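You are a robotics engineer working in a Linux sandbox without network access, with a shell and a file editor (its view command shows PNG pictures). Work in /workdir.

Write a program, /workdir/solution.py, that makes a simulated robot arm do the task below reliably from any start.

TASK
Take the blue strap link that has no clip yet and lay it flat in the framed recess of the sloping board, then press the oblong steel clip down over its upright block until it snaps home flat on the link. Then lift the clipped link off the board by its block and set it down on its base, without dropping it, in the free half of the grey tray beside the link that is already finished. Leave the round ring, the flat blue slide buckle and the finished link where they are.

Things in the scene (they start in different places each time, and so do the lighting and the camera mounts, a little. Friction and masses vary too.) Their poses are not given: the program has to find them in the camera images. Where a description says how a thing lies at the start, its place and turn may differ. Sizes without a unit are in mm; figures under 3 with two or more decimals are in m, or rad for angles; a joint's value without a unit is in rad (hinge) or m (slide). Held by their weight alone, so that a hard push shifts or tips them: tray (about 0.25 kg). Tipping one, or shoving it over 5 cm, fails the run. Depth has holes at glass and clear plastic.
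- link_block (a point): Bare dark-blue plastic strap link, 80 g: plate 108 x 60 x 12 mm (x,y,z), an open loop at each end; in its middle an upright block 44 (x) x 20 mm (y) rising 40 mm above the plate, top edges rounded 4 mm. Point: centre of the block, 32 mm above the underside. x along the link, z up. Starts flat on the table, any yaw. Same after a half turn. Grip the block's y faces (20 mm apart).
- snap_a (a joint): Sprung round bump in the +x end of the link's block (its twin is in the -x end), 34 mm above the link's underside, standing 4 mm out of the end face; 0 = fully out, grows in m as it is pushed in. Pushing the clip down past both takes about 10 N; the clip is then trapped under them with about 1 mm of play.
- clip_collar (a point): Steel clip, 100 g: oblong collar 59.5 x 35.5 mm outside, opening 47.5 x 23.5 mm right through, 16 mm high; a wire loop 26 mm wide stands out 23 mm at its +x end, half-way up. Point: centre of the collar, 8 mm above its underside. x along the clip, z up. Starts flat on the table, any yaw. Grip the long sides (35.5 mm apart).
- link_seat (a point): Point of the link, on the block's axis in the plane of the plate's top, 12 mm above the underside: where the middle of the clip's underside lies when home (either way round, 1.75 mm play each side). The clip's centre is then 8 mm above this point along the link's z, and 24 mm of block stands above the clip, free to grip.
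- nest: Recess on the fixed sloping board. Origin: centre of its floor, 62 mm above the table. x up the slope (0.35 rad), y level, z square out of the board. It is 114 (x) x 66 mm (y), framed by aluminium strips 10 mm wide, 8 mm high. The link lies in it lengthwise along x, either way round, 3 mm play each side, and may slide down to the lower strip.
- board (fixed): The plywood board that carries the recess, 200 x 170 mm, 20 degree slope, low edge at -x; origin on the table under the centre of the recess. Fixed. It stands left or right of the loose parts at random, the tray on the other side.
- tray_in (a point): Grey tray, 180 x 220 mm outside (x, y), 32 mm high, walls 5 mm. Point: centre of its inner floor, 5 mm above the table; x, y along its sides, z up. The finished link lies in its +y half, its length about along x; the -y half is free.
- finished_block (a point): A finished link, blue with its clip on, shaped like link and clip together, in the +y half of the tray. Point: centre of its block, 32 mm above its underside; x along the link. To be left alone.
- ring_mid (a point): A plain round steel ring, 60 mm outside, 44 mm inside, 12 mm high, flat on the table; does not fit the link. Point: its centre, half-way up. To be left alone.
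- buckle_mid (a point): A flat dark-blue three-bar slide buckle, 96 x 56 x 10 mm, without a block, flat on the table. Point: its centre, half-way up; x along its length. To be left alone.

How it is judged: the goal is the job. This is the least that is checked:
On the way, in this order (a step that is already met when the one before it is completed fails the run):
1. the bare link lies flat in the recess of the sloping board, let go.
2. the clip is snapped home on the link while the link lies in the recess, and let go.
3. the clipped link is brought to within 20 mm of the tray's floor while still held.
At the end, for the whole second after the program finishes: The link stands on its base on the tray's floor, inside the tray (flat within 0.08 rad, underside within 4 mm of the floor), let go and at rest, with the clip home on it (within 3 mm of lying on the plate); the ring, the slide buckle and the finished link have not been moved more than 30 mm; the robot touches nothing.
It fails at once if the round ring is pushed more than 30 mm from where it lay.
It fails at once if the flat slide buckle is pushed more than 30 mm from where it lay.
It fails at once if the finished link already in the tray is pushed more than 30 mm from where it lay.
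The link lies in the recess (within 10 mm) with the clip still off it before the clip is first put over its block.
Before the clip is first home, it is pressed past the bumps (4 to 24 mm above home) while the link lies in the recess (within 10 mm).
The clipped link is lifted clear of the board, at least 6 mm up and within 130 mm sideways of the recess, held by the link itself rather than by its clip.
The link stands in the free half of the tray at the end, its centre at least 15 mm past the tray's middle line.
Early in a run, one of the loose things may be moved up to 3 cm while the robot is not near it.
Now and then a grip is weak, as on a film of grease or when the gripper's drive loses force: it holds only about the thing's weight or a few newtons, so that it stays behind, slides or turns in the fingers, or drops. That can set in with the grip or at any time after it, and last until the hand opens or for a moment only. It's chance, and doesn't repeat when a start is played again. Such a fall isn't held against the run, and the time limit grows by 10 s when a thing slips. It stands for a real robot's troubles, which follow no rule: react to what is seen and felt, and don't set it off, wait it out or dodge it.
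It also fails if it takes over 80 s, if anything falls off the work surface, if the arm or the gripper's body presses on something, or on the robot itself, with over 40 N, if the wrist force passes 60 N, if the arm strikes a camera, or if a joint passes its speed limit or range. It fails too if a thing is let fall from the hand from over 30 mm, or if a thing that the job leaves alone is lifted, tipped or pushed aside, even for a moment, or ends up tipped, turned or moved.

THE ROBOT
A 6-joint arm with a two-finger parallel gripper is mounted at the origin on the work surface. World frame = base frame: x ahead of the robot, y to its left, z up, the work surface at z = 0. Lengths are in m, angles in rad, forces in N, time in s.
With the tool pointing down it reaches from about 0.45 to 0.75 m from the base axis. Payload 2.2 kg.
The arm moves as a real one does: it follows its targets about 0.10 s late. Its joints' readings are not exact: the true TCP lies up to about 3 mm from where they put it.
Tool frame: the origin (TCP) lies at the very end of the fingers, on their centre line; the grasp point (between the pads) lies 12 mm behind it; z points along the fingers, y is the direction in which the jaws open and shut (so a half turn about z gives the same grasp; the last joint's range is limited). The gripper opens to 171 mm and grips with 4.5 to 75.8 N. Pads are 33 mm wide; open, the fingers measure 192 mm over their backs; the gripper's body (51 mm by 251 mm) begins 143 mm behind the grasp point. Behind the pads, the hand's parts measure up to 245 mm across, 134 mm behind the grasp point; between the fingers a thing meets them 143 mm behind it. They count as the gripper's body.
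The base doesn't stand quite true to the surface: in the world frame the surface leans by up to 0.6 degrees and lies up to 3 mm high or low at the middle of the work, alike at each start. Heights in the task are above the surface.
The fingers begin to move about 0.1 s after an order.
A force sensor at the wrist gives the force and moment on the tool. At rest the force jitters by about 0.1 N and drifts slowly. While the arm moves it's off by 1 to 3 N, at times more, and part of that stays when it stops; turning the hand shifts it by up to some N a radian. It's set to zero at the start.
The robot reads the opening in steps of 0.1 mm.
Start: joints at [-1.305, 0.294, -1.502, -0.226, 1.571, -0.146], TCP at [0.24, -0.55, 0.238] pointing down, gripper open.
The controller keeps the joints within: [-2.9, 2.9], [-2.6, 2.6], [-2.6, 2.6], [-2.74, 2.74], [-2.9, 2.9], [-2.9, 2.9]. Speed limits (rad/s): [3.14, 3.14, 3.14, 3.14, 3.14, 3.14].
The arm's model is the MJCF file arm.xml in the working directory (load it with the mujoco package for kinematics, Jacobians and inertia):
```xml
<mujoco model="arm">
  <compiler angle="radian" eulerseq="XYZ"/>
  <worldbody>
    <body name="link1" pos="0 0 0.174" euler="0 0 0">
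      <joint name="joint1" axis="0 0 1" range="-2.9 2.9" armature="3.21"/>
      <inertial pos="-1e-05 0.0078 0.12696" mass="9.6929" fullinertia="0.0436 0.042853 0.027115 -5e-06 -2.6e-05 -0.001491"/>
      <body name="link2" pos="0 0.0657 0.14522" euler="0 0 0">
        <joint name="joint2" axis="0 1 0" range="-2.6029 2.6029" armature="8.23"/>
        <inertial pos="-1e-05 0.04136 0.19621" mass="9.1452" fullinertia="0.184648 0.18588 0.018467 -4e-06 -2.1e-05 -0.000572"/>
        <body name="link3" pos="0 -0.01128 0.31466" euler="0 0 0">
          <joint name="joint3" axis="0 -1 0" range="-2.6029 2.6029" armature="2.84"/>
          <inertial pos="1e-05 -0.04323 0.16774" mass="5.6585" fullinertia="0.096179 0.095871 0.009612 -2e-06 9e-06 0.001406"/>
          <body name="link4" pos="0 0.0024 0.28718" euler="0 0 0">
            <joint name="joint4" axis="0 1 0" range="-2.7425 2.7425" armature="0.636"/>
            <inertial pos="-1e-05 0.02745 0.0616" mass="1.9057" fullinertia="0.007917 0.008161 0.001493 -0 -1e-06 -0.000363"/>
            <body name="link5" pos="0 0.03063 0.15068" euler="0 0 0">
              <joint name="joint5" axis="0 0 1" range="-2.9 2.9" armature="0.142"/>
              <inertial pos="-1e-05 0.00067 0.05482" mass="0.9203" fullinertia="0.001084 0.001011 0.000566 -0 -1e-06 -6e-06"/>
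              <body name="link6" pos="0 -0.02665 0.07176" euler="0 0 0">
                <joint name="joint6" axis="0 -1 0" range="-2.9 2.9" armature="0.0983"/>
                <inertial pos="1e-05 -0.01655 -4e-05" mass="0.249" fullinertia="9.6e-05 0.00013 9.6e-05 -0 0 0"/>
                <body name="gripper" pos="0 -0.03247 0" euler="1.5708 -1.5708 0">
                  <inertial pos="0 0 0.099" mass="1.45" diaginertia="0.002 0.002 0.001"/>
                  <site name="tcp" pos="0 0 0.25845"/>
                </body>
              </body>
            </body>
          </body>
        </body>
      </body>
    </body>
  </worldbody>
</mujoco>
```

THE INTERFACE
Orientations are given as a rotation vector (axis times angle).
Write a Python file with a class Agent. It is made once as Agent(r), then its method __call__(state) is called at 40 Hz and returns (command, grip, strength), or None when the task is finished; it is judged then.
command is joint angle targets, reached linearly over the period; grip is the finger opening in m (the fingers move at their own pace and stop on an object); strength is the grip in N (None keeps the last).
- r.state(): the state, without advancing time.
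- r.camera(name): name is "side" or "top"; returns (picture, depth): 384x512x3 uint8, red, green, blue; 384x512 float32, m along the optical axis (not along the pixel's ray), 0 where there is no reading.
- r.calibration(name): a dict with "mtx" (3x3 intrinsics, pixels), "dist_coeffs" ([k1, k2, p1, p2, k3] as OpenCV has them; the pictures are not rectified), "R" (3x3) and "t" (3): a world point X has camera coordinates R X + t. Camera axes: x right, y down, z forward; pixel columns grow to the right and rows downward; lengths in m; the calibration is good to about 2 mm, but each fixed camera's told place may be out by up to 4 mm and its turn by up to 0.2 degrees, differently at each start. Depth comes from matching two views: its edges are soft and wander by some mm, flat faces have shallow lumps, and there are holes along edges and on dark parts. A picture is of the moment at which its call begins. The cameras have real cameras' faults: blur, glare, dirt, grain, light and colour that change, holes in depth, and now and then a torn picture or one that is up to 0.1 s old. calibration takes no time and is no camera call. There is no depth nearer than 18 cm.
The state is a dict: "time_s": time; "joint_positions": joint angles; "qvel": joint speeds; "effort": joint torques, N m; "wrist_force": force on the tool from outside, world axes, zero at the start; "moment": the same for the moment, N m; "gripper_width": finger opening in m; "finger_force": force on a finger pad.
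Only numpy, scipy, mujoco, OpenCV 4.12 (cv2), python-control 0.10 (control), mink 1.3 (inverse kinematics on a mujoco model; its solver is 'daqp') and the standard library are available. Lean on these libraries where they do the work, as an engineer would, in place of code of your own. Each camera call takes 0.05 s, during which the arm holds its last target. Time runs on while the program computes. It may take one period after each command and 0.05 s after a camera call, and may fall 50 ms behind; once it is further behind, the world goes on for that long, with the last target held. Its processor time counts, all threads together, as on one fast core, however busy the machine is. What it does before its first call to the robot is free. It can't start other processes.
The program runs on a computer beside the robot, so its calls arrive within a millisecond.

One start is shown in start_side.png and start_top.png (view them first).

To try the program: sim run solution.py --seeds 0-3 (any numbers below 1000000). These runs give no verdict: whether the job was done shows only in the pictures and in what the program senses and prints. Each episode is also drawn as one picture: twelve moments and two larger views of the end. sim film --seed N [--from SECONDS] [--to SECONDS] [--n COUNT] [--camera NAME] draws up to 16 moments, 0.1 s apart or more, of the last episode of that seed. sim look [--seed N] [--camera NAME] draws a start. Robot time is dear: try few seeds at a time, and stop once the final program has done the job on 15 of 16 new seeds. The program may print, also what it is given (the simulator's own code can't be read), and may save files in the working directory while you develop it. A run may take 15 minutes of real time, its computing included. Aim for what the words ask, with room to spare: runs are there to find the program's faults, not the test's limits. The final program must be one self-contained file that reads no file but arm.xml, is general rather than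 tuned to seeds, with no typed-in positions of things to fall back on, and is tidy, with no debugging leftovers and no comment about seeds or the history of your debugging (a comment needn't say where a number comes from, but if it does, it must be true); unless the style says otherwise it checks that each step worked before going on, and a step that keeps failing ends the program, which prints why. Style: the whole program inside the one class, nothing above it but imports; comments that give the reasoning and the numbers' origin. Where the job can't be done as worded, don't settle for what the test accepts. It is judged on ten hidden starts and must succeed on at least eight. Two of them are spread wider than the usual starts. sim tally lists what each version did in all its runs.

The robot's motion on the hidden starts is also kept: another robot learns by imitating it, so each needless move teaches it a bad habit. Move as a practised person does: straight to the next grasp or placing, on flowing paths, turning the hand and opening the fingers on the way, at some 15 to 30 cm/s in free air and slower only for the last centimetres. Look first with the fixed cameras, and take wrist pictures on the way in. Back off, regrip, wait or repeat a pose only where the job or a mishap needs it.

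View /workdir/start_side.png

View /workdir/start_top.png

```bash
cd /workdir; ls -la; cat arm.xml | head -5; sim --help; nproc; python -c "import sys; print(sys.version)"; pip list 2>/dev/null
```

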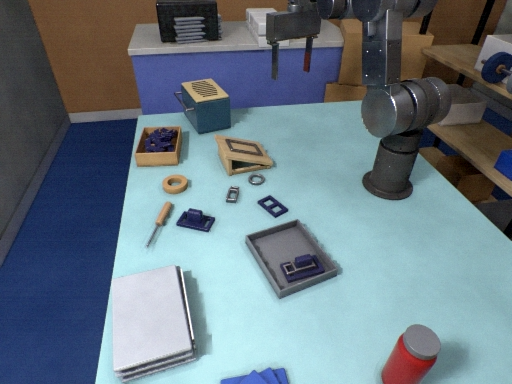

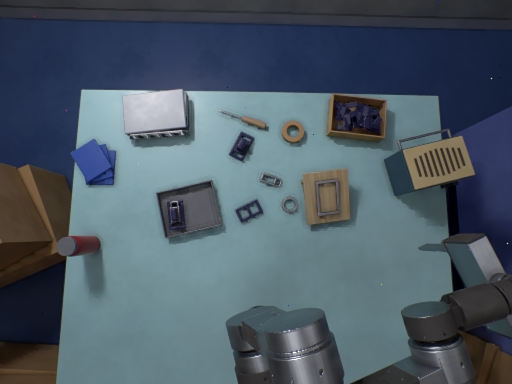

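```text
total 492
drwxr-xr-x  3 agent agent   4096 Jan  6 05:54 .
drwxr-xr-x 23 root  root    4096 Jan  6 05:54 ..
-rw-r--r--  1 agent agent   2104 Jan  1  1970 arm.xml
drwxr-xr-x  2 agent agent   4096 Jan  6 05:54 pics
-rw-r--r--  1 agent agent 303028 Jan  1  1970 start_side.png
-rw-r--r--  1 agent agent 184004 Jan  1  1970 start_top.png
<mujoco model="arm">
  <compiler angle="radian" eulerseq="XYZ"/>
  <worldbody>
    <body name="link1" pos="0 0 0.174" euler="0 0 0">
      <joint name="joint1" axis="0 0 1" range="-2.9 2.9" armature="3.21"/>
usage: sim [-h] {run,look,film,tally} ...

positional arguments:
  {run,look,film,tally}

options:
  -h, --help            show this help message and exit
4
3.13.15 (main, Aug  5 2026, 12:25:43) [GCC 15.3.0]
```

```bash
cd /workdir; for c in run look film tally; do sim $c --help; done; ls pics; python -c "
import cv2, numpy, scipy, mujoco; print(cv2.__version__, numpy.__version__, scipy.__version__, mujoco.__version__)
import matplotlib"; sim tally
```

```text
usage: sim run [-h] [--seeds SEEDS] [--film] program

positional arguments:
  program

options:
  -h, --help     show this help message and exit
  --seeds SEEDS
  --film
usage: sim look [-h] [--seed SEED] [--camera CAMERA]

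options:
  -h, --help       show this help message and exit
  --seed SEED
  --camera CAMERA
usage: sim film [-h] [--seed SEED] [--from START] [--to STOP] [--n N]
                [--camera CAMERA]

options:
  -h, --help       show this help message and exit
  --seed SEED
  --from START
  --to STOP
  --n N
  --camera CAMERA
usage: sim tally [-h] [program]

positional arguments:
  program

options:
  -h, --help  show this help message and exit
4.12.0 2.3.5 1.16.1 3.10.0
no runs yet
```

```bash
mkdir -p /workdir/dev/data; cd /workdir; cat > dev/capture.py <<'E'
import numpy as np, os, time, pickle
class Agent:
    def __init__(s, r):
        s.r=r
    def __call__(s, st):
        out={'state':st}
        for n in ('top','side'):
            out[n]={'cal':s.r.calibration(n),'f':[]}
        for i in range(6):
            for n in ('top','side'):
                out[n]['f'].append(s.r.camera(n))
        k=len(os.listdir('/workdir/dev/data'))
        pickle.dump(out,open('/workdir/dev/data/c%d_%d.pkl'%(time.time(),os.getpid()),'wb'))
        print(st, out['top']['cal'], out['side']['cal'], s.r.state()['time_s'], os.getcwd(), [a for a in dir(s.r) if a[0]!='_'])
        return None
E
time sim run dev/capture.py --seeds 0; ls dev/data pics
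```

```text
seed 0: ran (1.9 s)
  peaks (forces smoothed over 0.04 s; joint_speed as a share of its limit): {'wrist_N': 0.13, 'joint_speed': 0.0}
  printed:
    {'time_s': 0.0, 'joint_positions': array([-1.30545558,  0.29433808, -1.51245625, -0.22038521,  1.57082959,
           -0.14630398]), 'qvel': array([-0.00184243, -0.00041135, -0.00052901, -0.00051687, -0.00250138,
           -0.00019521]), 'effort': array([ 4.33381409e-01, -4.60849201e+01,  2.79338018e+01, -6.29478147e+00,
           -9.59451612e-03,  6.39361932e-03]), 'wrist_force': array([0., 0., 0.]), 'moment': array([-8.48443154e-05, -1.19378662e-03,  7.22133944e-04]), 'finger_force': 0.0, 'gripper_width': 0.17145} {'mtx': array([[312.232,   0.   , 260.212],
           [  0.   , 311.792, 192.116],
           [  0.   ,   0.   ,   1.   ]]), 'dist_coeffs': array([-0.05142,  0.05872, -0.00047,  0.00085, -0.01933]), 'R': array([[-0.0058812 , -0.99997572,  0.00373846],
           [-0.99161708,  0.00534939, -0.12910057],
           [ 0.12907743, -0.00446639, -0.99162446]]), 't': array([0.01604029, 0.52355489, 1.13782986])} {'mtx': array([[347.904,   0.   , 258.196],
           [  0.   , 347.456, 191.476],
           [  0.   ,   0.   ,   1.   ]]), 'dist_coeffs': array([-5.412e-02,  6.110e-02, -9.800e-04, -9.000e-05, -2.060e-02]), 'R': array([[-0.9856348 ,  0.16728928,  0.02320197],
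           [ 0.08323922,  0.60070741, -0.79512379],
           [-0.14695328, -0.78177036, -0.60600316]]), 't': array([ 5.10970313e-01, -8.85978609e-04,  1.26944259e+00])} 0.6 /workdir ['IKError', 'calibration', 'camera', 'state']
1 run
dev/data:
c1799214945_929.pkl

pics:

real	0m18.101s
user	0m0.065s
sys	0m0.036s
```

```bash
cd /workdir; sed -i 's/^        print(st.*$//' dev/capture.py; mv dev/data/c*.pkl dev/s0.pkl; for s in 1 2 3 4 5 6 7 8 9 10 11; do sim run dev/capture.py --seeds $s | head -1; mv dev/data/c*.pkl dev/s$s.pkl; done; mv dev/s*.pkl dev/data/; ls pics
cat > dev/mont.py <<'E'
import pickle, numpy as np, cv2
for n in ('top','side'):
    ims=[]
    for s in range(12):
        d=pickle.load(open(f'dev/data/s{s}.pkl','rb'))
        ims.append(d[n]['f'][0][0][...,::-1])
        c=d[n]['cal']; print(n,s,(-c['R'].T@c['t']).round(3),c['mtx'][0,0])
    cv2.imwrite(f'dev/m_{n}.png',np.vstack([np.hstack(ims[i*4:i*4+4]) for i in range(3)]))
E
python dev/mont.py
```

```text
seed 1: ran (1.9 s)
seed 2: ran (1.9 s)
seed 3: ran (1.9 s)
seed 4: ran (1.9 s)
seed 5: ran (1.9 s)
seed 6: ran (1.9 s)
seed 7: ran (1.9 s)
seed 8: ran (1.9 s)
seed 9: ran (1.9 s)
seed 10: ran (1.9 s)
seed 11: ran (1.9 s)
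top 0 [0.372 0.018 1.196] 312.232
top 1 [0.358 0.028 1.219] 312.232
top 2 [0.367 0.046 1.222] 312.232
top 3 [0.381 0.029 1.223] 312.232
top 4 [0.358 0.015 1.223] 312.232
top 5 [0.366 0.041 1.21 ] 312.232
top 6 [0.394 0.014 1.211] 312.232
top 7 [0.355 0.02  1.202] 312.232
top 8 [0.388 0.038 1.213] 312.232
top 9 [0.366 0.027 1.222] 312.232
top 10 [0.393 0.02  1.228] 312.232
top 11 [0.365 0.021 1.228] 312.232
side 0 [0.69  0.907 0.757] 347.904
side 1 [0.69  0.922 0.771] 347.904
side 2 [0.686 0.925 0.792] 347.904
side 3 [0.67  0.929 0.757] 347.904
side 4 [0.706 0.896 0.785] 347.904
side 5 [0.674 0.919 0.775] 347.904
side 6 [0.691 0.906 0.768] 347.904
side 7 [0.672 0.902 0.776] 347.904
side 8 [0.706 0.91  0.794] 347.904
side 9 [0.704 0.923 0.78 ] 347.904
side 10 [0.708 0.925 0.794] 347.904
side 11 [0.697 0.906 0.797] 347.904
```

View /workdir/dev/m_top.png

View /workdir/dev/m_side.png

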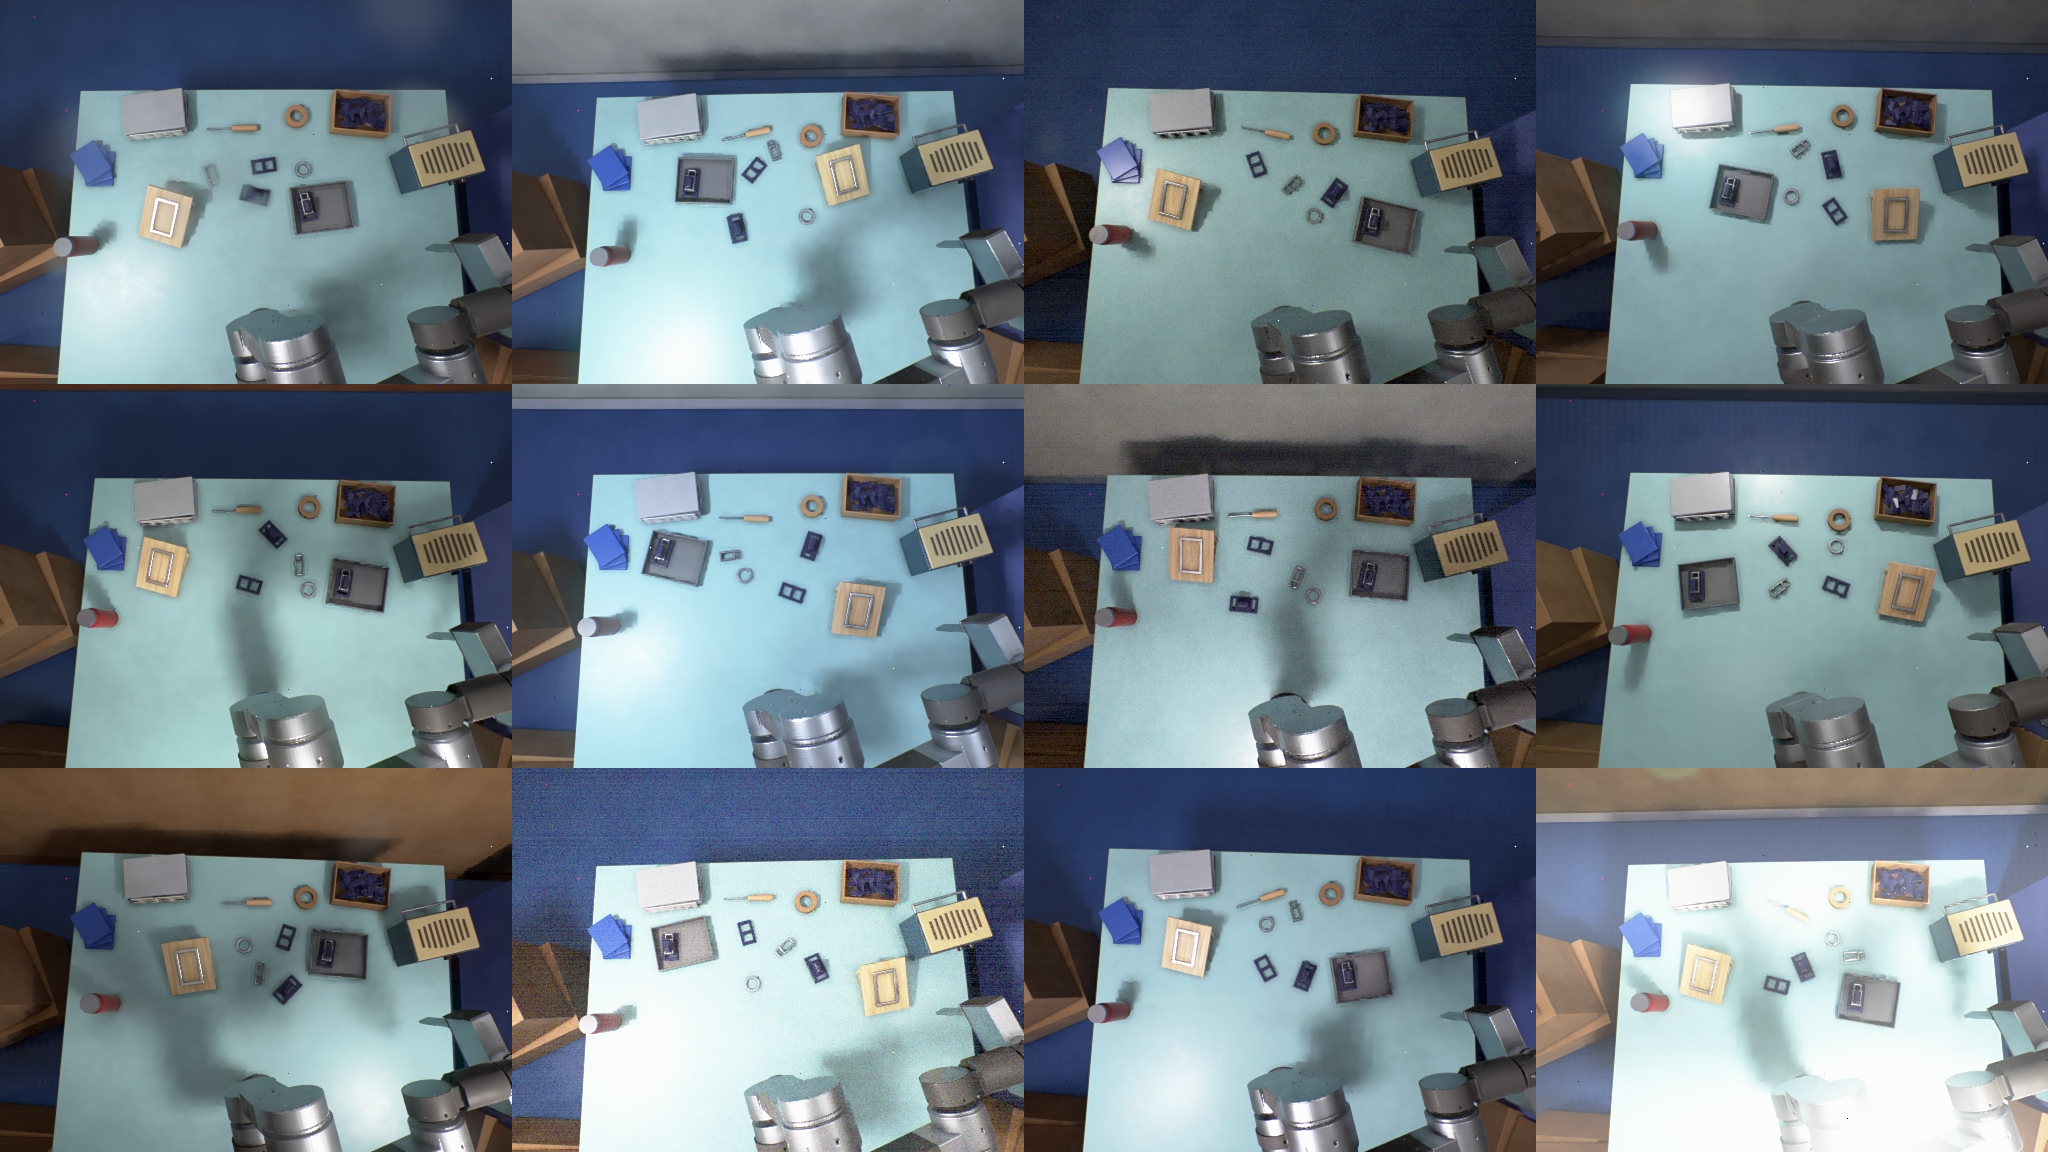

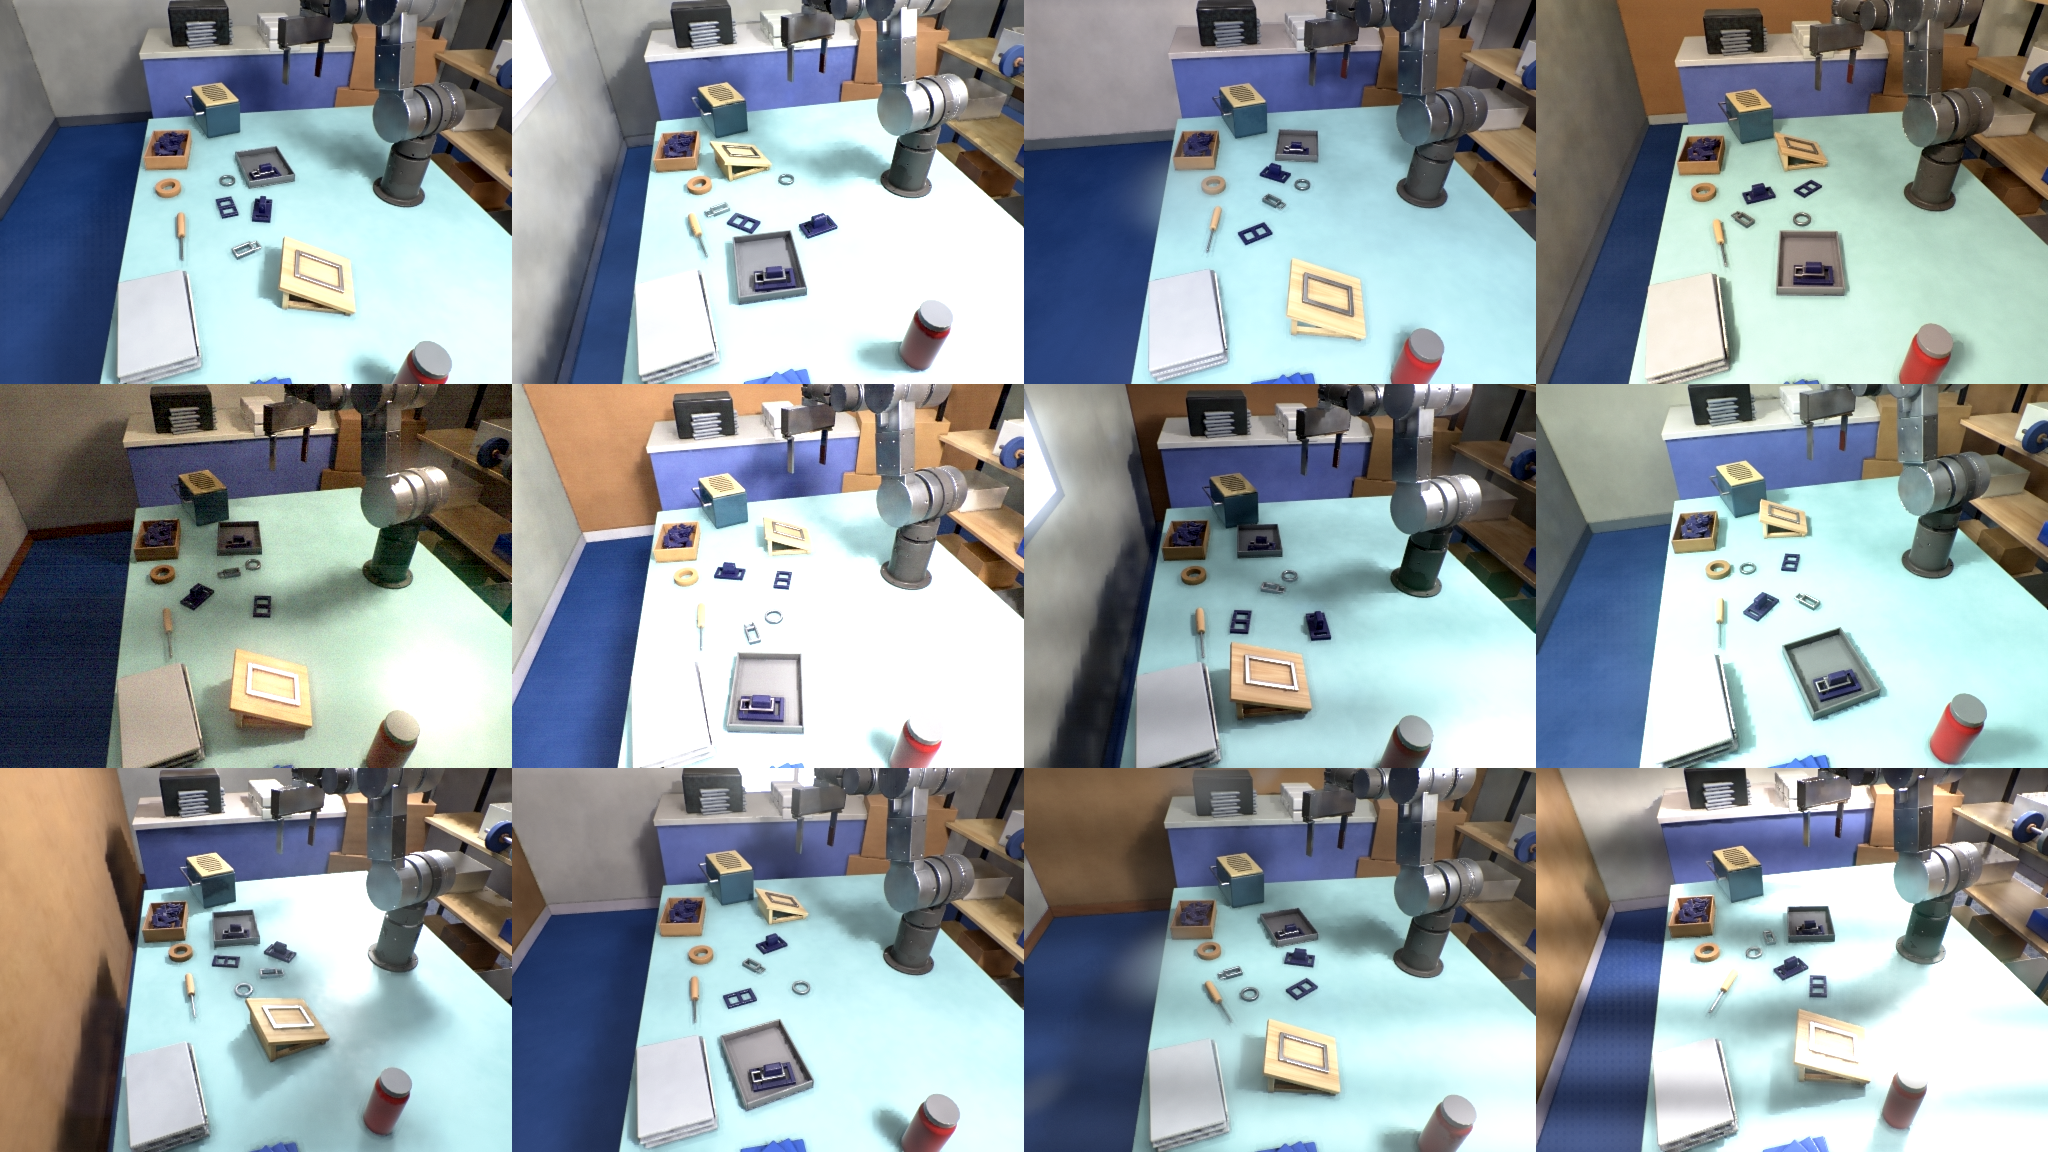

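```bash
cd /workdir; cat > dev/common.py <<'E'
import pickle, numpy as np, cv2
def load(s): return pickle.load(open(f'/workdir/dev/data/s{s}.pkl','rb'))
def rays(c):
    u,v=np.meshgrid(np.arange(512.),np.arange(384.))
    p=cv2.undistortPoints(np.stack([u,v],-1).reshape(-1,1,2),c['mtx'],c['dist_coeffs']).reshape(384,512,2)
    return np.dstack([p,np.ones((384,512))])
def cloud(c,d): return (rays(c)*d[...,None]-c['t'])@c['R']
def proj(c,P):
    return cv2.projectPoints(np.asarray(P,float).reshape(-1,3),cv2.Rodrigues(c['R'])[0],c['t'],c['mtx'],c['dist_coeffs'])[0].reshape(-1,2)
E
cat > dev/v.py <<'E'
import sys; sys.path.insert(0,'dev')
from common import *
import warnings; warnings.simplefilter('ignore')
s=int(sys.argv[1]); d=load(s); rows=[]
for n,(x0,x1,y0,y1) in (('top',(120,400,110,260)),('side',(140,420,130,330))):
    c=d[n]['cal']; fs=d[n]['f']
    im=np.mean([f[0] for f in fs],0).astype(np.uint8)[...,::-1]
    D=np.array([f[1] for f in fs]); D[D==0]=np.nan
    def col(dd):
        z=cloud(c,dd)[...,2]
        o=cv2.applyColorMap(np.clip((np.nan_to_num(z)+.015)/.075*255,0,255).astype(np.uint8),cv2.COLORMAP_TURBO); o[np.isnan(z)]=0; return o
    f=lambda a:cv2.resize(a[y0:y1,x0:x1],None,fx=3.5,fy=3.5,interpolation=cv2.INTER_NEAREST)
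    rows.append(np.hstack([f(im),f(col(np.nanmedian(D,0)))]))
    if n=='top': rows.append(np.hstack([f(fs[0][0][...,::-1]),f(col(D[0]))]))
    print(n,'temporal',np.nanmedian(np.nanstd(D,0)[y0:y1,x0:x1]))
cv2.imwrite('dev/v.png',np.vstack(rows))
E
python dev/v.py 0
```

View /workdir/dev/v.png

```text
top temporal 0.0042783627
side temporal 0.0028025573
```

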